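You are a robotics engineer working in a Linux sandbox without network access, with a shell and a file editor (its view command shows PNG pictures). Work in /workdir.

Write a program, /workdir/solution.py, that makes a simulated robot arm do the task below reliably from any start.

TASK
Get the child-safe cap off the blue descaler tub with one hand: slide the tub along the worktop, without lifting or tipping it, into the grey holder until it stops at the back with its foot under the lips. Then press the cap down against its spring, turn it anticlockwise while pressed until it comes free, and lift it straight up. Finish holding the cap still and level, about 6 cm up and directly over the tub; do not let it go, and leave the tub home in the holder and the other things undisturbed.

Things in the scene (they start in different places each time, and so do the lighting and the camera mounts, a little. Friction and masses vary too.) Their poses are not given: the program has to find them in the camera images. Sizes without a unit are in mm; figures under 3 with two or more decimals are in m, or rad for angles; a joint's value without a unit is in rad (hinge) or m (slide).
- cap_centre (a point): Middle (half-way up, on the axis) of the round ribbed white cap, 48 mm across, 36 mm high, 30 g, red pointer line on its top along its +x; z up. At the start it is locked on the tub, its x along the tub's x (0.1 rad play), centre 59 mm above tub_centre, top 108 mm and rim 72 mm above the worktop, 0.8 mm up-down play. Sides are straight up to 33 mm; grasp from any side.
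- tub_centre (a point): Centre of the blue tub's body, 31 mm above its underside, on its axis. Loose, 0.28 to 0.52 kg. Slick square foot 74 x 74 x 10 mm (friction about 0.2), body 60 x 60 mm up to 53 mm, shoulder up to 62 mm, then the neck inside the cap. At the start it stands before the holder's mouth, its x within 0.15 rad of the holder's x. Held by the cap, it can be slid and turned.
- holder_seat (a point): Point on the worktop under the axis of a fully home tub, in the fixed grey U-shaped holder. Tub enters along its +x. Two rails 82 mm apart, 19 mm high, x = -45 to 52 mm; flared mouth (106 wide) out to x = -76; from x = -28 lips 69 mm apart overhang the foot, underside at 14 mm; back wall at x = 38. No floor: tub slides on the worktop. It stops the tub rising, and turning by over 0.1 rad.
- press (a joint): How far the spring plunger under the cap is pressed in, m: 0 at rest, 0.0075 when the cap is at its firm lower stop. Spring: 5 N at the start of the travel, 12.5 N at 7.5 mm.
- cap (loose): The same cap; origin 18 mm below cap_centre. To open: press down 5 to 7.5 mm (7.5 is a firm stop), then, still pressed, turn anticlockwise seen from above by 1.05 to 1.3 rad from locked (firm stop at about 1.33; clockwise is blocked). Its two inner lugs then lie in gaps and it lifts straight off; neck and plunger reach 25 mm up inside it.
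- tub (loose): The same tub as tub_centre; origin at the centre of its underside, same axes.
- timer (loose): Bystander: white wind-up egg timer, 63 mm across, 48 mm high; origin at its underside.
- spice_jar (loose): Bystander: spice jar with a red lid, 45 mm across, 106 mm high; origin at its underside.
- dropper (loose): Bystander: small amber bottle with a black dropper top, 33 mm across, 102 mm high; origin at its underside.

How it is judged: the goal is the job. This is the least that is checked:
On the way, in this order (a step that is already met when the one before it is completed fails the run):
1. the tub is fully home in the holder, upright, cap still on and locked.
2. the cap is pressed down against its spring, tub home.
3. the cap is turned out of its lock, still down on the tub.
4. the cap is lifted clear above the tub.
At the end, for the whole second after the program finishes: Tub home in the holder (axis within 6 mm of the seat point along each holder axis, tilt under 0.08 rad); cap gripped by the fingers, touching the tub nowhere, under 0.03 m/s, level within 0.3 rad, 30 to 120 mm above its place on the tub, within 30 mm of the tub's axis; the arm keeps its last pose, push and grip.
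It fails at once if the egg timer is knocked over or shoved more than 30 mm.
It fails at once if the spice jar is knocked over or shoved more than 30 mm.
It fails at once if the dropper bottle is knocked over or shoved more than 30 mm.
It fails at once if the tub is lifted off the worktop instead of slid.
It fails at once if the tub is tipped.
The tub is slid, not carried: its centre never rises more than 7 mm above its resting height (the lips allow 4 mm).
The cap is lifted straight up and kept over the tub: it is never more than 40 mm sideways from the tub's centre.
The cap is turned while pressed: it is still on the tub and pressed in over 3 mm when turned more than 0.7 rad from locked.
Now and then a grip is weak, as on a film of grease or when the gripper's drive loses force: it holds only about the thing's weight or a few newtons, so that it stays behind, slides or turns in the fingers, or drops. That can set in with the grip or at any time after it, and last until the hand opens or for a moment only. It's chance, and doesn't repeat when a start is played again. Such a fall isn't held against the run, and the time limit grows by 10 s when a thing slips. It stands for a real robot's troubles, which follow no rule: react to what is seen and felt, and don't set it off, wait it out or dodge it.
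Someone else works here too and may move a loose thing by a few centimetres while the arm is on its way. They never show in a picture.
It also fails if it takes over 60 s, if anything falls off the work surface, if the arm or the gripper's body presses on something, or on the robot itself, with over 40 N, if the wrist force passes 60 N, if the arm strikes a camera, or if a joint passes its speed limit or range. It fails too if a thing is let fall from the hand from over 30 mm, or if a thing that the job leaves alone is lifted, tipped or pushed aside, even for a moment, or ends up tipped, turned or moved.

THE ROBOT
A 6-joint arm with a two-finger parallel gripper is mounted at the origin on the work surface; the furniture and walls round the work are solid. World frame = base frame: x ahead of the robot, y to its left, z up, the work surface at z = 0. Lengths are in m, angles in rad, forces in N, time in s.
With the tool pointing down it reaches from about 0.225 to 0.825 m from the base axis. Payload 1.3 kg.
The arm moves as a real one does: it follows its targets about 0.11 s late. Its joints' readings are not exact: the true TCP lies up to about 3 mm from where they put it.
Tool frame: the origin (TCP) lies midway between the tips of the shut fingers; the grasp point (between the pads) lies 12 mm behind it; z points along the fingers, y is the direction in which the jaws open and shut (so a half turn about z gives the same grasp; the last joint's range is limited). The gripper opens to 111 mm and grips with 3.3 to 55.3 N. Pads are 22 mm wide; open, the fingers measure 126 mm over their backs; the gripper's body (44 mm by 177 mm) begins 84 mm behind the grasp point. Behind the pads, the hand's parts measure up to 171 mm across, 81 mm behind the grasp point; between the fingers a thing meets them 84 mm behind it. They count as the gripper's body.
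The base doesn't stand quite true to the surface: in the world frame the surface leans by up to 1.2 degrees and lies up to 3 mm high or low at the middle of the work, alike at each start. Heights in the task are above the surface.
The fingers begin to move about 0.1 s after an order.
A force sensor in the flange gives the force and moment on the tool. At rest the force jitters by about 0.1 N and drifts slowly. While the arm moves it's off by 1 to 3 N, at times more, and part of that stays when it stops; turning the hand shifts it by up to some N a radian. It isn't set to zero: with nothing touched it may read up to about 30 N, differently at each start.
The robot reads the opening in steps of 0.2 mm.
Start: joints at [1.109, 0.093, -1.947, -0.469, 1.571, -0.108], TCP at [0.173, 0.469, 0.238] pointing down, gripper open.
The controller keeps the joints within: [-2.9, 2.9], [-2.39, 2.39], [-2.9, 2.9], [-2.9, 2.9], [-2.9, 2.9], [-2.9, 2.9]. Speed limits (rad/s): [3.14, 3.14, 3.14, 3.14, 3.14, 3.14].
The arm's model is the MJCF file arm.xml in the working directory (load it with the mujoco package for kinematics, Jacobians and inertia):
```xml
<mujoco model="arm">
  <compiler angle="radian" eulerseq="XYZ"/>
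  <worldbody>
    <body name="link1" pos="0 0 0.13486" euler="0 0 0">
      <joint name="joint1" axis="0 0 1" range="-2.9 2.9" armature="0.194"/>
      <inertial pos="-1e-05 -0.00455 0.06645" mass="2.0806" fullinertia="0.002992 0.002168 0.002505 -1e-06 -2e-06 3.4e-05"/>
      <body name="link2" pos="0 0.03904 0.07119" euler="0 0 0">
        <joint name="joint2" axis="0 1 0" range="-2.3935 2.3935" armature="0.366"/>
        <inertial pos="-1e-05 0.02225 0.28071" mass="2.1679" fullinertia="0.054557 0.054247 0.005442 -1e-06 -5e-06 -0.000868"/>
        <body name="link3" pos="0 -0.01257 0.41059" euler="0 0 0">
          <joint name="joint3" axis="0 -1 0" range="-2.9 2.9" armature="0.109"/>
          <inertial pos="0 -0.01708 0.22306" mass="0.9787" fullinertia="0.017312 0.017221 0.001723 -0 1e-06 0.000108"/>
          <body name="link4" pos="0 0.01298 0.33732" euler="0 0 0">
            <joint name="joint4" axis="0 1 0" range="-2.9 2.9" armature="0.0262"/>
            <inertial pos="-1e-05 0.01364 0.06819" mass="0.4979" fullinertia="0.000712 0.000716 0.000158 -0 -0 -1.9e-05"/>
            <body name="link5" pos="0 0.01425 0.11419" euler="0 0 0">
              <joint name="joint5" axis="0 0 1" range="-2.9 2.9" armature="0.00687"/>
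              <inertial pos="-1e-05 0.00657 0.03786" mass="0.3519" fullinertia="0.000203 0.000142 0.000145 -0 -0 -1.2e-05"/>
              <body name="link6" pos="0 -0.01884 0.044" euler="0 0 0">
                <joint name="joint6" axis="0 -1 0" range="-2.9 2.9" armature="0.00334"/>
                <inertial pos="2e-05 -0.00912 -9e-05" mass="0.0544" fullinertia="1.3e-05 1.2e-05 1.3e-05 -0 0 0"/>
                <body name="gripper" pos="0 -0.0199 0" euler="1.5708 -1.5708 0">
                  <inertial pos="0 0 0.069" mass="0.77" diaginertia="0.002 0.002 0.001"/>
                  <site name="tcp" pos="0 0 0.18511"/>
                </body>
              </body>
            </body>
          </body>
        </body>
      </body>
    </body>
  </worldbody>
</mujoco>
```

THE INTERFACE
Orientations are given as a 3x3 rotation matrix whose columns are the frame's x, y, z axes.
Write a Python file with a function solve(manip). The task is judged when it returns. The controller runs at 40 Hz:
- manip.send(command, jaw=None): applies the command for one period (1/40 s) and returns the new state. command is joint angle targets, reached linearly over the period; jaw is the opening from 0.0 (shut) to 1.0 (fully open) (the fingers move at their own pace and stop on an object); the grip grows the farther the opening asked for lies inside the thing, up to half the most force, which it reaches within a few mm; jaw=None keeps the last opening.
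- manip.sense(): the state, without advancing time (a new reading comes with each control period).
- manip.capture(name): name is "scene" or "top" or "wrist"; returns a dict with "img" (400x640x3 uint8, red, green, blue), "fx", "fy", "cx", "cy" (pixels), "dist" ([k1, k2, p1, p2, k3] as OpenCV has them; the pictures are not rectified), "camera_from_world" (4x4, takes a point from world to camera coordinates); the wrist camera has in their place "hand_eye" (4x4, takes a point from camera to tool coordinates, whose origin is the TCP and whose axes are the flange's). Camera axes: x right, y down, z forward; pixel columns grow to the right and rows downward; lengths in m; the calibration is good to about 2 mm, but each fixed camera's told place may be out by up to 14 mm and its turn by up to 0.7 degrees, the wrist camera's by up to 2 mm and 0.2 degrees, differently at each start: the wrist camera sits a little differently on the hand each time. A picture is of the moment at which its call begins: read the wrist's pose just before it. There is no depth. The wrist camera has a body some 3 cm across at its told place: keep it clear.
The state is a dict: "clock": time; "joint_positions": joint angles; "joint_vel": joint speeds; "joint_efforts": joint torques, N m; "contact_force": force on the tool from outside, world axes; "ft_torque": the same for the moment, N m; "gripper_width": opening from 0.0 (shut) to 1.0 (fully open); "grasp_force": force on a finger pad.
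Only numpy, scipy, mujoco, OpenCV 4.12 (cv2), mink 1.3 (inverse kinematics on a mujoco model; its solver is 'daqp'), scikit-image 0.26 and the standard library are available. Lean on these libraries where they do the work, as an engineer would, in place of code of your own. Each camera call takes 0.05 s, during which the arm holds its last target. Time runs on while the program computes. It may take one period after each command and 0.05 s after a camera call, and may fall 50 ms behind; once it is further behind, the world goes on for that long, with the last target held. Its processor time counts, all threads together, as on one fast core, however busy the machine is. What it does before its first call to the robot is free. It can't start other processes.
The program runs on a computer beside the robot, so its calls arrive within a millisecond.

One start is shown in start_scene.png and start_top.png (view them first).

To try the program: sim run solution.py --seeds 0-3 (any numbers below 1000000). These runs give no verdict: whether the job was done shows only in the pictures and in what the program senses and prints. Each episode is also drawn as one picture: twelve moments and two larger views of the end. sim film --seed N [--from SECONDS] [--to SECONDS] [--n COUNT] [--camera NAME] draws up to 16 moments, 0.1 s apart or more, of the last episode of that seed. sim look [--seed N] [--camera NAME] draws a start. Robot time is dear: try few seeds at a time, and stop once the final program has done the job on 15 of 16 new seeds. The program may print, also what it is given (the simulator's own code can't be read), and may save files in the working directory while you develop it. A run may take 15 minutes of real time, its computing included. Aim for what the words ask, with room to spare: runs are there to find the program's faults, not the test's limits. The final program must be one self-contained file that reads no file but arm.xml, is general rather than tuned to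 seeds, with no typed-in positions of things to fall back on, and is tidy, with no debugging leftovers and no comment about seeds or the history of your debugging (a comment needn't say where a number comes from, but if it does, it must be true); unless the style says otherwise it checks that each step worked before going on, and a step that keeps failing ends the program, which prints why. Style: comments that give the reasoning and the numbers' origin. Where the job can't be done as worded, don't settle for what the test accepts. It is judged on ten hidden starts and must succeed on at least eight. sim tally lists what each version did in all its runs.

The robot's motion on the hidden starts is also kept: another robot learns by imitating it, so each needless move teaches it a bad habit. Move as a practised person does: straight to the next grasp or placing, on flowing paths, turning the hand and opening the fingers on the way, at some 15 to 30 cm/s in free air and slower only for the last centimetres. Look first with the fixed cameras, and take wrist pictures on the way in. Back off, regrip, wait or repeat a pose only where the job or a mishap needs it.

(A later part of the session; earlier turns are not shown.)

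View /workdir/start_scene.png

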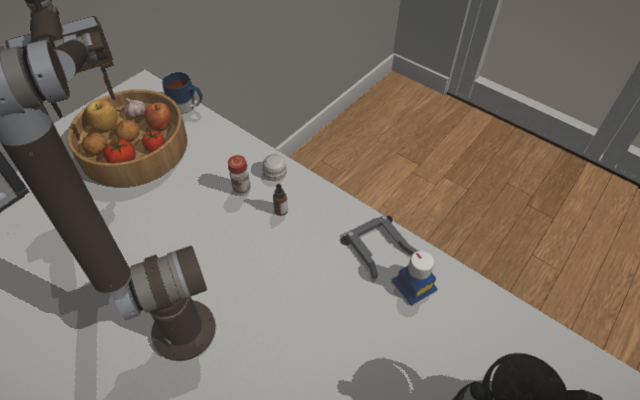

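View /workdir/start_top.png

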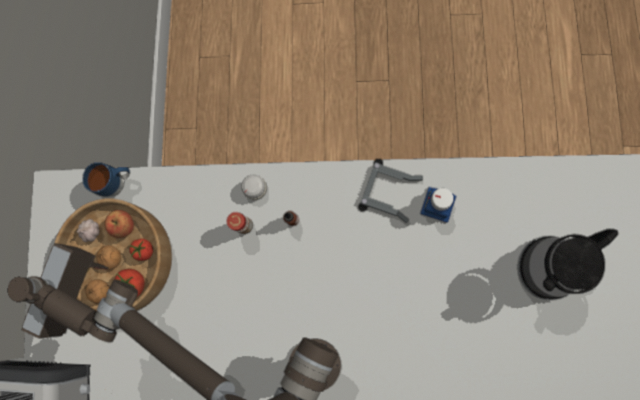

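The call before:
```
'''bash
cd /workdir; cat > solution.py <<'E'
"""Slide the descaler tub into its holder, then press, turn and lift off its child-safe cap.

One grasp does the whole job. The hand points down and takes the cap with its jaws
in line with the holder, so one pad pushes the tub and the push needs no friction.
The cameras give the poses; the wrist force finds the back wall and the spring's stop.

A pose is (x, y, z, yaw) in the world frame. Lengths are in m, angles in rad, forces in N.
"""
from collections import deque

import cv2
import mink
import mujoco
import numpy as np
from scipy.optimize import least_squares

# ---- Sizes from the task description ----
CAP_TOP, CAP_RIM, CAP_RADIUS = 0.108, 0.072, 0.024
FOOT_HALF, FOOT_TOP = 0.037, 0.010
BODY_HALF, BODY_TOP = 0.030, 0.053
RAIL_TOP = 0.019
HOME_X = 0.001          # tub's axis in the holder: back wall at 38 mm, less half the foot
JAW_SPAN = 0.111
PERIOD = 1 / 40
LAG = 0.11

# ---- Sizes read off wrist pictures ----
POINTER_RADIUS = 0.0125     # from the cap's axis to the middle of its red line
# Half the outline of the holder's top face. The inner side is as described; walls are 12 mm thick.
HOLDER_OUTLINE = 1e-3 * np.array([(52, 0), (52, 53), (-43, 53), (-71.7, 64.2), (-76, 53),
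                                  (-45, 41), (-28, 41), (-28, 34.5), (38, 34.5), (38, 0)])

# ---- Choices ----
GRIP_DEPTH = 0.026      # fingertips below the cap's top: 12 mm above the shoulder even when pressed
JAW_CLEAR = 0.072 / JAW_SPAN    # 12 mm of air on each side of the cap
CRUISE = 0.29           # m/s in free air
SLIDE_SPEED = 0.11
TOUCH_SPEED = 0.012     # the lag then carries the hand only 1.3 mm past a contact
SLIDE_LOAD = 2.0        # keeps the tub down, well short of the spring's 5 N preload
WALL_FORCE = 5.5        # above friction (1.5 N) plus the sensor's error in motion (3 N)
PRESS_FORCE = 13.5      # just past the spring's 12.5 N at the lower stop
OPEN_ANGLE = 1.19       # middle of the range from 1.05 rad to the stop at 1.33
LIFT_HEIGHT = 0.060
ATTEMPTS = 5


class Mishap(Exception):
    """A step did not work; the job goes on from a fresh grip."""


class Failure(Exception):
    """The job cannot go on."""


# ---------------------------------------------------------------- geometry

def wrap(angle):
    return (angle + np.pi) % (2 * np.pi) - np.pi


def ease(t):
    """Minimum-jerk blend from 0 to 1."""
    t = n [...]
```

View /workdir/m.png

```text
seed 1: ran (13.15 s)
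  peaks (forces smoothed over 0.04 s; joint_speed as a share of its limit): {'wrist_N': 19.39, 'joint_speed': 0.53}
  printed:
    turned [ 0.4354 -0.082   0.1034  2.8981] [ 0.436  -0.0824  0.1034  2.9154] 1.728637278450779
    lifted [ 0.4302 -0.0794  0.1621  2.9199] [ 0.4302 -0.0795  0.1621  2.9191]
    data/r_1799218407.203.pkl
seed 1 drawn, picture: /workdir/pics/film_7_1.png
1 run
survey t=0.00 cap [ 447.5 -201.2  108.  1685.4] tubyaw 1685.4 holder [ 420.4  -68.9    0.  1720.3] inhand None
sight_tub t=1.98 cap [ 454.4 -219.3  108.  1694.4] tubyaw 1692.2 holder [ 420.4  -68.9   -0.  1720.3] inhand None
sight_holder t=1.98 cap [ 454.4 -219.3  108.  1694.4] tubyaw 1692.2 holder [ 430.2  -84.9   -0.  1741.2] inhand None
sight_tub t=2.58 cap [ 453.9 -215.   112.  1694.8] tubyaw 1696.7 holder [ 430.2  -84.9    4.  1741.2] inhand None
sight_holder t=2.58 cap [ 453.9 -215.   112.  1694.8] tubyaw 1696.7 holder [ 431.8  -85.     4.  1728.6] inhand None
sight_tub t=3.20 cap [ 453.9 -215.   111.9 1693.7] tubyaw 1698.9 holder [ 431.8  -85.     3.9 1728.6] inhand None
grip t=4.20 cap [ 454.1 -215.3  111.9 1695.5] tubyaw 1698.9 holder [ 431.8  -85.     3.9 1728.6] inhand [   0.6    0.9   25.7 1569.7]
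reach  0.07 [ 172.7  464.1  233.9  121.5] [ 0.1 -0.3 -0.  -0.1] F [-2.8  1.6 -0.4] M [-0.5  2.5  6.8] w111.0 g0
reach  0.28 [ 170.9  458.2  231.9  120.9] [ 8.2 -9.6  1.  -2. ] F [-2.5  2.8 -0.7] M [ 5.7  6.5  7. ] w111.0 g0
reach  0.47 [ 182.8  433.2  231.5  116.8] [ 11.7 -22.   -0.9  -4. ] F [-2.3  3.3  0.5] M [ 2.8  4.5  6.4] w111.0 g0
reach  0.68 [ 202.6  386.9  229.   109. ] [ 13.8 -28.7  -1.8  -5.1] F [-3.4  2.2 -1.4] M [-0.6  2.8  5.9] w111.0 g0
reach  0.88 [ 224.9  333.9  225.9  100.2] [ 13.5 -29.2  -2.2  -5.1] F [-2.7  1.9 -0.4] M [-1.2  3.1  5.4] w111.0 g0
reach  1.07 [ 248.   281.3  223.4   91.4] [ 12.6 -30.1  -3.2  -5.1] F [-3.2  2.6  0.4] M [ 0.7  1.6  5.7] w111.0 g0
reach  1.27 [ 270.3  227.9  219.9   82.5] [ 12.4 -30.2  -3.3  -5.1] F [-1.2  2.8  0.7] M [-0.1  3.6  3.9] w111.0 g0
reach  1.48 [ 292.4  174.5  216.1   73.7] [ 12.4 -30.3  -3.2  -5.1] F [-0.4  2.7  0.3] M [ 0.4  0.6  4.6] w111.0 g0
reach  1.68 [ 313.7  120.9  212.2   64.8] [ 13.1 -30.1  -3.3  -5. ] F [-2.7  2.2 -0.2] M [ 0.4  2.5  3.6] w111.0 g0
reach  1.88 [ 335.    67.2  208.5   55.9] [ 14.  -29.9  -4.2  -5. ] F [-0.5  2.3  2.1] M [ 0.5  1.5  1.8] w111.0 g0
reach  2.12 [ 356.3    8.   200.6   45.1] [ 16.4 -28.7  -1.5  -2.8] F [-2.1  3.5  0.3] M [ 21.6   7.7   2.2] w111.0 g0
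reach  2.33 [380.  -49.4 195.6  38.6] [ 17.6 -32.2  -3.2  -4.7] F [ 0.3  1.   0.5] M [ 0.6  1.2  2.1] w111.0 g0
reach  2.52 [ 401.7 -107.5  188.6   30.4] [ 16.5 -24.1  -4.5  -4.1] F [-0.8  1.6  1.2] M [-1.8  0.5  2.1] w111.0 g0
reach  2.77 [ 423.2 -149.   179.6   23.8] [ 11.5 -21.3  -5.4  -3.7] F [-1.1  0.5  1.1] M [ 1.2  2.9 -0.2] w111.0 g0
reach  2.98 [ 436.3 -184.6  168.1   18.2] [ 10.6 -14.1 -10.5  -3. ] F [-1.2  0.1 -0.3] M [ 0.2  0.8  1.6] w111.0 g0
reach  3.17 [ 445.9 -206.5  147.    14.3] [  6.7  -5.6 -14.5  -1.2] F [ 0.5 -1.   0. ] M [-0.  -0.3 -0.8] w111.0 g0
reach  3.42 [ 454.3 -215.8  125.3   13. ] [ -0.5   1.  -15.3  -0.2] F [ 1.3  0.4  0.4] M [ 0.8 -1.4 -0.6] w104.5 g0
reach  3.62 [ 454.5 -216.6  105.3   12.9] [ -0.6   1.6 -11.   -0.1] F [ 0.6 -0.6 -1.3] M [-0.  -0.1  0.9] w75.7 g0
reach  3.83 [ 453.9 -216.3   91.1   12.7] [ 0.1  1.2 -4.8  0.1] F [ 0.2  0.  -1. ] M [-0.5  1.8  1.8] w72.1 g0
grip   3.88 [ 453.8 -216.2   88.9   12.7] [ 0.2  1.1 -3.   0.1] F [-0.3  0.2 -0.7] M [ 1.2  0.1  0.8] w72.0 g0
grip   3.92 [ 453.6 -216.1   87.4   12.6] [ 0.3  1.1 -1.5  0.2] F [-0.2 -0.2 -0.4] M [ 0.8 -1.4  0.9] w72.0 g0
grip   3.98 [ 453.5 -216.2   86.7   12.6] [ 0.4  1.1 -0.8  0.2] F [-0.2 -0.1 -0.2] M [-0.9  1.6  1.2] w70.8 g0
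grip   4.03 [ 453.6 -216.3   86.5   12.6] [ 0.3  1.2 -0.6  0.2] F [-0.4 -0.3  0.2] M [-1.1  0.3 -0.1] w65.6 g0
grip   4.08 [ 453.7 -216.3   86.4   12.6] [ 0.3  1.3 -0.5  0.2] F [-0.  0. -0.] M [ 0.  0. -0.] w58.6 g0
grip   4.12 [ 453.6 -216.3   86.3   12.6] [ 0.3  1.3 -0.4  0.2] F [-0.1 -0.2 -0. ] M [ 0.4 -0.2  0.3] w51.0 g0
grip   4.17 [ 453.6 -216.3   86.2   12.6] [ 0.3  1.2 -0.3  0.2] F [ 0.  -0.   0.1] M [ 1.7  3.  -0.3] w47.7 g28
slide_ 4.28 [ 453.6 -216.3   86.2   12.6] [ 0.3  1.4 -0.4  0.2] F [ 0.1 -0.   0.3] M [-1.7  0.8 -0.5] w47.7 g28
slide_ 4.33 [ 453.6 -216.3   86.2   12.7] [ 0.2  2.2 -0.4  0.2] F [-0.  -0.1  0.3] M [-0.  -1.   0.7] w47.7 g28
slide_ 4.38 [ 453.5 -216.3   86.2   12.7] [-0.1  3.5 -0.5  0.3] F [ 0.4 -0.3  0.6] M [-6.8 -5.2  0.7] w47.7 g28
slide_ 4.42 [ 453.4 -216.2   86.2   12.8] [-0.4  5.4 -0.6  0.6] F [ 0.3 -1.4  1.3] M [-15.3  -5.3  -0.1] w47.7 g28
slide_ 4.47 [ 453.3 -215.8   86.2   12.9] [-0.9  7.6 -0.6  0.9] F [ 0.2 -2.3  2.5] M [-32.5  -6.5  -0.3] w47.7 g28
slide_ 4.53 [ 453.2 -215.1   86.2   13.1] [-1.6 10.1 -0.5  1.2] F [ 1.1 -3.3  4.2] M [-55.3  -5.3   0.1] w47.7 g28
slide_ 4.58 [ 452.9 -212.9   85.7   13.2] [-2.2 11.8  0.   1.6] F [ 1.9 -4.3  5.4] M [-62.6 -13.7  -0.7] w47.7 g28
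slide_ 4.62 [ 452.1 -208.8   85.3   13.1] [-2.3 12.1  0.6  2.1] F [ 1.7 -4.   5.4] M [-55.9  -8.   -1.1] w47.7 g28
slide_ 4.67 [ 451.3 -204.2   85.2   13.1] [-2.5 12.6  0.9  2.5] F [ 1.1 -3.9  4.7] M [-48.6 -12.1  -3.8] w47.7 g28
slide_ 4.72 [ 450.4 -199.9   85.3   13.5] [-2.6 13.7  0.8  2.2] F [ 1.2 -3.6  5.3] M [-53.9 -11.2  -0.1] w47.7 g28
slide_ 4.78 [ 449.5 -195.    85.4   13.8] [-2.5 14.2  0.8  1.9] F [ 1.  -3.7  5.4] M [-55.3 -10.9  -2.3] w47.7 g28
slide_ 4.83 [ 448.5 -189.5   85.4   14.1] [-2.4 14.1  1.   1.7] F [ 0.9 -2.7  4.6] M [-48.3 -11.6  -0.5] w47.7 g28
slide_ 4.88 [ 447.5 -184.    85.4   14.2] [-2.3 14.   1.1  1.6] F [ 1.3 -3.3  5.3] M [-48.5  -9.5  -1.6] w47.7 g28
slide_ 4.92 [ 446.6 -178.5   85.5   14.4] [-2.2 14.   1.1  1.3] F [ 0.2 -3.5  3.7] M [-52.6  -8.4  -1.1] w47.7 g28
slide_ 4.97 [ 445.6 -172.6   85.6   14.7] [-2.1 13.5  1.1  1.1] F [ 0.4 -3.9  5.1] M [-49.4  -8.   -2.2] w47.7 g28
slide_ 5.03 [ 444.6 -166.5   85.7   14.9] [-2.  12.8  1.1  0.9] F [ 0.7 -3.4  4.4] M [-45.6  -9.1  -0.8] w47.7 g28
slide_ 5.08 [ 443.5 -160.5   85.6   15.1] [-1.7 12.3  1.3  0.7] F [-0.1 -2.6  3.4] M [-42.5  -7.3  -1.7] w47.7 g28
slide_ 5.12 [ 442.3 -154.6   85.6   15.2] [-1.4 11.8  1.4  0.5] F [ 1.3 -3.   3.8] M [-41.4  -9.2  -1.6] w47.7 g28
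slide_ 5.17 [ 441.2 -148.8   85.6   15.4] [-1.2 11.4  1.5  0.4] F [ 0.3 -3.2  2.9] M [-41.5  -8.9  -0.3] w47.7 g28
slide_ 5.22 [ 440.1 -143.    85.5   15.5] [-1.  11.1  1.5  0.3] F [ 1.  -1.3  2.1] M [-36.6  -7.2   0.7] w47.7 g28
slide_ 5.28 [ 439.1 -137.3   85.5   15.6] [-0.8 10.8  1.6  0.2] F [ 1.1 -2.8  0.9] M [-35.8  -7.6  -0.9] w47.7 g28
slide_ 5.33 [ 438.1 -131.7   85.4   15.6] [-0.7 10.6  1.6  0.2] F [-0.4 -2.3  1.6] M [-33.7  -5.7   0.6] w47.7 g28
slide_ 5.38 [ 437.2 -126.1   85.4   15.7] [-0.5 10.   1.6  0.1] F [ 0.1 -2.4 -0.5] M [-30.7  -5.1  -0.8] w47.7 g28
slide_ 5.42 [ 436.3 -120.7   85.4   15.7] [-0.4  9.2  1.5  0.1] F [ 0.2 -2.4 -0.8] M [-27.9  -2.2  -1.6] w47.7 g28
slide_ 5.47 [ 435.5 -115.6   85.3   15.8] [-0.3  8.4  1.5  0. ] F [ 0.3 -1.9 -0.5] M [-23.7  -1.9  -1.3] w47.7 g28
slide_ 5.53 [ 434.8 -110.9   85.3   15.8] [-0.2  7.6  1.4 -0. ] F [ 1.  -1.6 -0.1] M [-21.1  -2.4  -1.7] w47.7 g28
slide_ 5.58 [ 434.2 -106.6   85.3   15.8] [-0.1  6.8  1.3 -0. ] F [ 1.2 -1.5 -0.9] M [-20.5  -2.3  -0.4] w47.7 g28
slide_ 5.62 [ 433.7 -102.8   85.4   15.8] [-0.2  6.2  1.  -0. ] F [-0.6 -1.2 -0.8] M [-21.9  -1.7  -1.1] w47.7 g28
slide_ 5.67 [433.4 -99.5  85.6  15.8] [-0.3  5.6  0.7 -0. ] F [ 0.4 -1.3 -1. ] M [-23.   -2.   -0.3] w47.7 g28
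slide_ 5.72 [433.1 -96.5  85.7  15.8] [-0.3  4.9  0.5 -0. ] F [ 0.1 -1.5 -1.1] M [-23.1  -1.6  -1.2] w47.7 g28
slide_ 5.78 [432.8 -93.8  85.8  15.8] [-0.3  4.2  0.3 -0. ] F [ 0.2 -1.4 -0.9] M [-23.3  -2.8  -1. ] w47.7 g28
slide_ 5.83 [432.5 -91.5  85.8  15.8] [-0.3  3.5  0.2 -0. ] F [ 0.1 -1.8 -1. ] M [-20.1  -0.8  -2.1] w47.7 g28
slide_ 5.88 [432.3 -89.5  85.8  15.8] [-0.3  2.7  0.1 -0. ] F [-0.  -1.8 -1. ] M [-21.   -3.9  -0.8] w47.7 g28
slide_ 5.92 [432.1 -88.1  85.7  15.8] [-0.2  2.  -0.  -0. ] F [-0.4 -1.  -1.3] M [-20.8  -0.7  -0.4] w47.7 g28
slide_ 5.97 [431.9 -87.   85.7  15.8] [-0.2  1.6 -0.1 -0. ] F [-0.8 -1.6 -0.8] M [-23.5   0.3  -0.2] w47.7 g28
slide_ 6.03 [431.9 -86.3  85.7  15.8] [-0.2  1.4 -0.2  0. ] F [-0.2 -1.8 -0.8] M [-24.8  -2.2   0.3] w47.7 g28
slide_ 6.08 [431.8 -85.7  85.7  15.7] [-0.2  1.5 -0.3  0. ] F [ 0.2 -2.1 -0.1] M [-26.5  -2.9  -0.4] w47.7 g28
slide_ 6.12 [431.8 -85.2  85.6  15.7] [-0.3  1.6 -0.4  0. ] F [ 0.1 -1.7 -0.5] M [-26.4  -2.1   0.7] w47.7 g28
slide_ 6.17 [431.8 -84.7  85.6  15.7] [-0.4  1.6 -0.4  0.1] F [-0.3 -1.9 -0.3] M [-28.4  -0.4  -1.7] w47.7 g28
slide_ 6.22 [431.7 -84.2  85.6  15.7] [-0.4  1.7 -0.5  0.1] F [-0.3 -1.5 -0. ] M [-29.3   1.5  -0.9] w47.7 g28
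slide_ 6.28 [431.7 -83.6  85.5  15.7] [-0.5  1.7 -0.5  0.1] F [-0.3 -1.8  0.1] M [-30.2  -2.9  -1. ] w47.7 g28
slide_ 6.33 [431.5 -82.9  85.4  15.7] [-0.4  1.7 -0.5  0.1] F [-0.4 -1.5 -0.4] M [-30.8  -0.2  -0.1] w47.7 g28
slide_ 6.38 [431.3 -82.7  85.3  15.7] [-0.3  2.  -0.5  0.1] F [-0.8 -2.1 -0.3] M [-39.9   1.1  -0.4] w47.7 g28
slide_ 6.42 [431.  -82.4  85.1  15.7] [-0.1  2.3 -0.4  0.1] F [-0.2 -2.2  0.1] M [-44.7   4.9  -0.7] w47.7 g28
slide_ 6.47 [430.9 -82.1  85.   15.6] [-0.1  2.6 -0.4  0.1] F [ 0.  -3.  -0.2] M [-52.7   5.7  -0.7] w47.7 g28
slide_ 6.53 [430.9 -81.9  85.1  15.6] [-0.2  3.  -0.6  0.2] F [-0.  -3.8  0.5] M [-63.6   6.3  -1.4] w47.7 g28
slide_ 6.58 [430.9 -81.8  85.1  15.6] [-0.3  3.4 -0.7  0.2] F [-0.6 -3.6  1.3] M [-71.4  10.   -0.5] w47.7 g28
slide_ 6.62 [430.9 -81.6  85.2  15.6] [-0.4  3.9 -0.8  0.2] F [-0.1 -4.1  1.7] M [-81.5   9.7  -0.4] w47.7 g28
slide_ 6.67 [430.9 -81.2  85.4  15.5] [-0.5  4.1 -1.   0.2] F [-0.4 -4.6  1.8] M [-89.8   8.1  -1.3] w47.7 g28
slide_ 6.72 [430.9 -80.9  85.5  15.5] [-0.5  4.3 -1.1  0.2] F [-0.4 -5.1  2.5] M [-98.    9.7  -1.7] w47.7 g28
slide_ 6.78 [430.9 -80.5  85.7  15.5] [-0.6  4.6 -1.3  0.2] F [-0.7 -5.3  2.8] M [-107.9   13.2   -3.7] w47.7 g28
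slide_ 6.83 [430.8 -80.2  85.8  15.5] [-0.7  4.8 -1.4  0.3] F [-0.7 -5.5  3.2] M [-117.6   15.4   -0.7] w47.7 g28
slide_ 6.88 [430.8 -79.9  86.   15.5] [-0.7  5.1 -1.5  0.3] F [-0.5 -5.7  3.6] M [-125.1   18.    -1.5] w47.7 g28
slide_ 6.92 [430.8 -79.5  86.1  15.5] [-0.7  4.9 -1.6  0.3] F [-0.8 -5.8  3.6] M [-128.8   20.6   -0.8] w47.7 g28
slide_ 6.97 [430.8 -79.2  86.3  15.5] [-0.3  2.2 -1.8  0.3] F [-0.9 -5.8  4.2] M [-131.8   24.6   -0.6] w47.7 g28
slide_ 7.03 [430.8 -79.3  86.3  15.5] [ 0.  -0.2 -1.8  0.3] F [-0.5 -6.1  4. ] M [-131.6   20.3   -2.7] w47.7 g28
press  7.12 [430.7 -79.6  86.2  15.8] [ 0.1 -0.1 -1.7 -0. ] F [-0.2 -5.4  3.6] M [-112.9   10.7   -3.3] w47.7 g28
press  7.17 [430.7 -79.5  86.2  15.9] [ 0.1 -0.2 -2.1 -0.1] F [-0.6 -5.1  3.4] M [-109.8   17.8   -3.7] w47.7 g28
press  7.22 [430.7 -79.6  86.2  16. ] [ 0.1 -0.1 -2.6 -0.2] F [-0.4 -5.6  3.3] M [-111.    15.    -3.3] w47.7 g28
press  7.28 [430.7 -79.5  86.2  16. ] [ 0.1 -0.2 -3.4 -0.2] F [-0.5 -5.5  3.2] M [-109.    17.5   -2.8] w47.7 g28
press  7.33 [430.8 -79.6  86.2  16. ] [ 0.1 -0.1 -4.2 -0.2] F [-1.2 -5.4  3. ] M [-105.1   27.5   -4.1] w47.7 g28
press  7.38 [430.9 -79.5  86.2  16. ] [-0.1 -0.2 -5.  -0.2] F [-2.2 -5.   2.7] M [-101.    41.5   -5.7] w47.7 g28
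press  7.42 [431.4 -79.9  86.   16. ] [-0.6  0.2 -5.6 -0.2] F [-2.7 -5.4  3.5] M [-102.4   50.1   -4.4] w47.7 g28
press  7.47 [431.9 -80.2  85.9  16. ] [-1.1  0.5 -6.3 -0.2] F [-3.4 -5.2  5.1] M [-107.    62.3   -6.5] w47.7 g28
press  7.53 [432.4 -80.4  85.6  16. ] [-1.5  0.7 -6.8 -0.2] F [-3.7 -5.5  5.4] M [-106.8   57.    -6.3] w47.7 g28
press  7.58 [432.6 -80.6  85.   16. ] [-1.7  0.9 -7.  -0.2] F [-3.6 -5.4  6.2] M [-110.4   62.8   -5. ] w47.7 g28
press  7.62 [432.7 -80.8  84.5  16. ] [-1.9  1.1 -7.3 -0.2] F [-3.6 -5.6  6.3] M [-114.2   65.8   -3.7] w47.7 g28
press  7.67 [432.9 -80.9  83.9  16. ] [-2.   1.2 -7.5 -0.2] F [-3.3 -6.   7.1] M [-116.1   68.5   -4. ] w47.7 g28
press  7.72 [433.1 -81.1  83.3  16. ] [-2.3  1.4 -7.7 -0.2] F [-3.3 -6.1  7.9] M [-115.    71.5   -4.7] w47.7 g28
press  7.78 [433.3 -81.3  82.8  16. ] [-2.5  1.6 -7.8 -0.2] F [-3.5 -6.2  8.8] M [-119.5   72.9   -5. ] w47.7 g28
press  7.83 [433.5 -81.4  82.2  16. ] [-2.6  1.7 -7.6 -0.2] F [-3.9 -5.6  9.5] M [-121.3   73.7   -8.1] w47.7 g28
press  7.88 [433.7 -81.5  81.8  16. ] [-2.8  1.9 -7.7 -0.2] F [-3.7 -6.2  9.1] M [-121.7   78.2   -4.8] w47.7 g28
press  7.92 [433.8 -81.6  81.5  16. ] [-2.9  1.9 -7.7 -0.2] F [-4.2 -6.6  9.6] M [-122.3   78.8   -5.1] w47.7 g28
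press  7.97 [433.9 -81.6  81.2  16. ] [-3.   1.9 -7.8 -0.2] F [-3.7 -6.4  9.9] M [-121.1   80.1   -4.2] w47.7 g28
press  8.03 [434.  -81.7  80.9  16. ] [-3.1  2.  -7.9 -0.2] F [-4.1 -6.2 10.2] M [-122.6   81.4   -5.4] w47.7 g28
press  8.07 [434.1 -81.8  80.6  16. ] [-3.3  2.1 -8.  -0.2] F [-4.3 -6.2 10.7] M [-124.2   83.1   -5.4] w47.7 g28
press  8.12 [434.3 -81.8  80.4  16. ] [-3.4  2.1 -8.2 -0.2] F [-3.9 -6.5 11. ] M [-122.2   84.4   -3.4] w47.7 g28
press  8.18 [434.4 -81.8  80.1  16. ] [-3.5  2.1 -8.3 -0.2] F [-4.1 -6.2 11.4] M [-122.1   81.8   -5.6] w47.7 g28
press  8.22 [434.5 -81.8  79.8  16. ] [-3.7  2.1 -8.4 -0.2] F [-4.4 -6.1 11.5] M [-120.2   84.5   -4.7] w47.7 g28
press  8.28 [434.6 -81.8  79.5  16. ] [-3.8  2.1 -8.5 -0.2] F [-4.8 -6.1 11.7] M [-120.7   86.6   -5.2] w47.7 g28
press  8.32 [434.8 -81.8  79.2  16. ] [-3.9  2.1 -8.6 -0.2] F [-4.6 -6.  12.1] M [-118.2   87.    -6.5] w47.7 g28
press  8.38 [434.9 -81.8  79.   16. ] [-4.   2.1 -8.8 -0.2] F [-4.8 -6.2 12.7] M [-117.2   86.7   -5.4] w47.7 g28
press  8.43 [435.  -81.8  78.7  16. ] [-4.2  2.1 -8.9 -0.2] F [-4.8 -6.1 12.5] M [-115.2   88.3   -6. ] w47.7 g28
press  8.47 [435.1 -81.8  78.4  16. ] [-4.3  2.1 -9.  -0.2] F [-4.8 -5.8 12.6] M [-114.1   88.4   -6.2] w47.7 g28
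press  8.53 [435.3 -81.8  78.1  16. ] [-4.4  2.1 -9.1 -0.2] F [-5.  -5.7 12.9] M [-111.    91.2   -4.7] w47.7 g28
press  8.57 [435.4 -81.8  77.8  16. ] [-4.6  2.1 -9.2 -0.2] F [-5.  -5.7 13.3] M [-110.3   91.    -6.4] w47.7 g28
press  8.62 [435.5 -81.8  77.6  16. ] [-4.7  2.1 -9.4 -0.2] F [-5.5 -5.3 14.7] M [-106.   101.2   -5.6] w47.7 g28
turn   8.68 [435.9 -81.8  77.5  16. ] [-5.   2.1 -9.3 -0.2] F [-7.  -4.9 16.7] M [-93.4 129.1  -7.9] w47.7 g28
turn   8.72 [435.9 -81.8  77.5  16. ] [-5.   2.1 -9.3  0.2] F [-7.6 -4.7 17.6] M [-89.5 138.6 -10. ] w47.7 g28
turn   8.78 [435.9 -81.8  77.5  16.2] [-5.   2.1 -9.3  1. ] F [-7.8 -4.7 17.7] M [-89.4 143.5  -9.8] w47.7 g28
turn   8.82 [435.9 -81.8  77.5  16.7] [-5.1  2.1 -9.3  2.3] F [-7.6 -5.1 17.8] M [-89.2 136.7 -11.3] w47.7 g28
turn   8.88 [436.  -81.8  77.5  17.7] [-5.1  2.1 -9.3  4. ] F [-7.5 -5.  17.7] M [-91.  132.8 -17.7] w47.7 g28
turn   8.93 [436.  -81.8  77.5  19.4] [-5.1  2.1 -9.3  5.9] F [-7.5 -4.7 16.5] M [-93.7 123.8 -16.7] w47.7 g28
turn   8.97 [436.  -81.9  77.5  22.1] [-5.1  2.1 -9.3  7.9] F [-7.2 -5.  16.2] M [-97.  121.9 -16.1] w47.7 g28
turn   9.03 [436.  -82.   77.5  25.6] [-5.1  2.2 -9.3  9.8] F [-6.5 -5.9 15.8] M [-99.4 116.3 -16.3] w47.7 g28
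turn   9.07 [436.1 -82.1  77.5  30.1] [-5.2  2.2 -9.3 11.7] F [-6.1 -5.7 15.7] M [-106.6  107.8  -16.1] w47.7 g28
turn   9.12 [436.2 -82.2  77.6  35.5] [-5.3  2.3 -9.4 13.5] F [-6.1 -5.  16.2] M [-107.    99.   -12.7] w47.7 g28
turn   9.18 [436.3 -82.2  77.6  41.7] [-5.3  2.3 -9.4 15. ] F [-4.6 -4.6 15.2] M [-108.9   88.4  -10.9] w47.7 g28
turn   9.22 [436.2 -82.3  77.6  48.5] [-5.3  2.4 -9.4 16.3] F [-4.7 -4.2 16.2] M [-103.   101.7  -11.3] w47.7 g28
turn   9.28 [436.2 -82.4  77.6  56. ] [-5.2  2.4 -9.4 17.2] F [-6.7 -3.6 15.9] M [-102.2  107.5  -11.8] w47.7 g28
turn   9.32 [436.2 -82.6  77.6  64. ] [-5.2  2.5 -9.4 17.7] F [-6.2 -4.4 15.7] M [-110.5   88.8  -10.5] w47.7 g28
turn   9.38 [436.4 -82.7  77.6  72.1] [-5.3  2.6 -9.4 17.8] F [-5.7 -5.9 13.9] M [-117.8   66.4   -9.2] w47.7 g28
turn   9.43 [436.3 -82.7  77.6  80.3] [-5.2  2.6 -9.4 17.5] F [-5.3 -4.3 13.9] M [-117.4   67.1   -9.9] w47.7 g28
turn   9.47 [436.3 -82.8  77.6  88.4] [-5.1  2.7 -9.4 16.9] F [-6.2 -4.6 14.2] M [-115.9   78.4  -12.4] w47.7 g28
turn   9.53 [436.3 -82.9  77.6  96.3] [-5.1  2.8 -9.5 15.8] F [-6.5 -4.1 13.9] M [-119.3   72.8   -5.6] w47.7 g28
turn   9.57 [436.4 -83.   77.7 103.6] [-5.2  2.8 -9.5 14.4] F [-4.8 -3.3 14.7] M [-125.9   53.2   -7. ] w47.7 g28
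turn   9.62 [436.5 -83.   77.7 110.4] [-5.2  2.8 -9.5 12.7] F [-4.7 -5.5 13.7] M [-128.5   40.4   -4.7] w47.7 g28
turn   9.68 [436.6 -83.   77.7 116.4] [-5.3  2.8 -9.5 10.9] F [-4.9 -4.5 13.5] M [-125.2   59.3   -6.5] w47.7 g28
turn   9.72 [436.6 -83.1  77.7 121.5] [-5.3  2.9 -9.5  9. ] F [-6.  -4.8 14.5] M [-120.7   67.4   -6.2] w47.7 g28
turn   9.78 [436.6 -83.1  77.7 125.7] [-5.3  2.9 -9.5  6.9] F [-7.4 -4.8 15.4] M [-122.    70.4   -5.3] w47.7 g28
turn   9.82 [436.6 -83.2  77.7 129. ] [-5.3  3.  -9.5  5. ] F [-6.2 -4.4 14.8] M [-127.2   65.8   -6.7] w47.7 g28
turn   9.88 [436.7 -83.2  77.7 131.5] [-5.3  3.  -9.5  3.2] F [-6.6 -4.8 14.3] M [-128.1   65.    -2.3] w47.7 g28
turn   9.93 [436.7 -83.2  77.7 133.1] [-5.4  3.  -9.5  1.8] F [-7.  -4.6 13.6] M [-127.5   61.5   -0.9] w47.7 g28
turn   9.97 [436.7 -83.2  77.7 134. ] [-5.4  3.  -9.5  0.9] F [-6.8 -4.7 13.2] M [-127.9   61.2   -3.2] w47.7 g28
turn   10.03 [436.7 -83.2  77.7 134.4] [-5.4  3.  -9.5  0.5] F [-6.7 -4.8 13.6] M [-129.1   59.4   -3.1] w47.7 g28
lift   10.12 [436.7 -83.2  77.7 134.7] [-5.4  3.  -9.5  0.1] F [-6.5 -4.7 14. ] M [-126.4   61.5   -7.1] w47.7 g28
lift   10.18 [436.8 -83.2  77.7 134.8] [-5.4  3.  -9.4  0.1] F [-6.5 -4.8 13.9] M [-126.5   62.9   -7.3] w47.7 g28
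lift   10.22 [436.8 -83.2  77.7 134.9] [-5.4  3.  -9.2 -0. ] F [-6.4 -5.  13.6] M [-127.7   57.9   -3.2] w47.7 g28
lift   10.28 [436.8 -83.2  77.7 134.9] [-5.4  3.  -8.6 -0. ] F [-6.4 -5.  13.4] M [-128.7   56.2   -2.7] w47.7 g28
lift   10.32 [436.8 -83.2  77.7 134.9] [-5.4  3.  -7.7 -0. ] F [-6.4 -5.  13.6] M [-127.4   59.8   -3.1] w47.7 g28
lift   10.38 [436.8 -83.2  77.7 134.9] [-5.4  3.  -6.4 -0. ] F [-6.4 -4.9 13.5] M [-129.9   58.4   -0.4] w47.7 g28
lift   10.43 [436.7 -83.2  77.7 134.9] [-5.4  3.  -4.6 -0. ] F [-5.3 -5.2 12.4] M [-135.1   36.6   -1.3] w47.7 g28
lift   10.47 [436.6 -82.7  78.1 134.9] [-5.3  2.5 -2.8 -0.1] F [-2.6 -5.3  9.3] M [-132.7   -0.5   -0.4] w47.7 g28
lift   10.53 [436.4 -81.9  78.9 135. ] [-5.   1.8 -1.  -0.1] F [-1.6 -4.6  7.8] M [-122.6  -27.1   -2.4] w47.7 g28
lift   10.57 [436.2 -81.6  80.5 135. ] [-4.9  1.4  0.4 -0.1] F [-0.6 -4.2  5.9] M [-119.7  -46.6   -1.2] w47.7 g28
lift   10.62 [435.7 -80.8  82.3 135. ] [-4.4  0.6  2.  -0.1] F [ 1.7 -4.2  3.8] M [-120.6  -68.2   -0.5] w47.7 g28
lift   10.68 [434.7 -80.1  84.1 135. ] [-3.4 -0.1  3.9 -0.2] F [ 0.3 -4.   3.5] M [-111.6  -70.    -0.3] w47.7 g28
lift   10.72 [434.  -79.2  86.5 135.1] [-2.7 -1.   5.4 -0.2] F [ 0.5 -3.2  2.4] M [-97.5 -67.4  -1.1] w47.7 g28
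lift   10.78 [432.9 -79.   88.7 135.2] [-1.6 -1.2  7.4 -0.3] F [ 3.3 -4.  -3.3] M [-124.1 -138.9    5.1] w47.7 g28
lift   10.82 [432.2 -79.1  91.6 135.1] [-0.9 -1.1  8.7 -0.2] F [ 2.8 -3.6 -3.1] M [-125.  -125.5    3.4] w47.7 g28
lift   10.88 [432.2 -78.9  95.6 135.1] [-0.9 -1.3  9.  -0.2] F [ 2.7 -4.1 -2.4] M [-121.2 -116.     4. ] w47.7 g28
lift   10.93 [432.1 -78.9  99.5 135.1] [-0.7 -1.3  9.3 -0.3] F [ 3.4 -4.4 -3.5] M [-129.8 -126.6    4.9] w47.7 g28
lift   10.97 [431.9 -78.6 103.6 135.1] [-0.6 -1.6  9.3 -0.3] F [ 2.2 -3.7 -1.1] M [-111.5  -99.6    6.6] w47.7 g28
lift   11.03 [430.1 -74.3 105.9 135.4] [ 1.2 -5.9 11.  -0.5] F [-7.9  2.3  4.6] M [  3.7  30.8   5.6] w47.7 g28
lift   11.07 [428.3 -72.4 108.2 136.2] [ 3.  -7.8 12.4 -1.3] F [-3.5  2.  -1. ] M [ -5.4 -10.7   5.7] w47.7 g28
lift   11.12 [428.  -73.4 112.  136.1] [ 3.4 -6.8 12.  -1.2] F [-2.9 -0.1 -1.5] M [-23.4   4.7   5.5] w47.7 g28
lift   11.18 [428.5 -72.3 115.8 136. ] [ 2.9 -7.9 11.2 -1.1] F [-3.5  1.1 -0.1] M [-2.2  0.8  5.5] w47.7 g28
lift   11.22 [428.3 -73.4 119.5 136.3] [ 3.  -6.7 10.1 -1.4] F [-3.9  1.4 -0.8] M [-7.9  7.9  6.8] w47.7 g28
lift   11.28 [429.4 -72.9 123.4 136.2] [ 1.9 -7.3  8.5 -1.3] F [-3.2  2.1 -0.8] M [-2.2  2.4  6.1] w47.7 g28
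lift   11.32 [430.4 -73.  126.8 136.1] [ 1.  -7.2  6.8 -1.2] F [-3.3  2.7 -0.6] M [ 0.4  2.9  6.5] w47.7 g28
lift   11.38 [430.8 -73.9 129.6 136. ] [ 0.5 -6.3  5.3 -1.1] F [-2.5  2.1 -0.3] M [-0.5  2.4  5. ] w47.7 g28
lift   11.43 [430.9 -75.2 131.8 135.8] [ 0.4 -5.   4.  -0.9] F [-3.   1.5 -1.3] M [-1.7  2.6  7.5] w47.7 g28
lift   11.47 [430.9 -76.7 133.5 135.7] [ 0.4 -3.5  2.9 -0.8] F [-2.7  1.2 -1.1] M [-1.1  3.2  5.3] w47.7 g28
lift   11.53 [430.8 -78.1 134.7 135.5] [ 0.5 -2.1  1.9 -0.6] F [-2.9  1.1 -1. ] M [-1.2  4.4  5.9] w47.7 g28
lift   11.57 [430.9 -78.7 135.5 135.3] [ 0.4 -1.5  1.2 -0.4] F [-3.1  1.8 -0.9] M [-3.1  5.1  5.5] w47.7 g28
lift   11.62 [430.9 -79.4 135.9 135.2] [ 0.5 -0.8  0.8 -0.3] F [-3.3  1.5 -1.1] M [-3.7  4.8  6.1] w47.7 g28
lift   11.68 [430.9 -79.8 136.2 135.1] [ 0.4 -0.4  0.6 -0.2] F [-3.3  1.2 -1.2] M [-4.   4.6  7.1] w47.7 g28
lift   11.72 [430.9 -80.  136.3 135. ] [ 0.4 -0.2  0.5 -0.1] F [-3.3  1.3 -1. ] M [-4.1  2.9  7.8] w47.7 g28
lift   11.78 [430.9 -80.2 136.3 135. ] [ 0.4  0.   0.4 -0.1] F [-3.2  1.8 -1.3] M [-3.7  4.8  7.7] w47.7 g28
```

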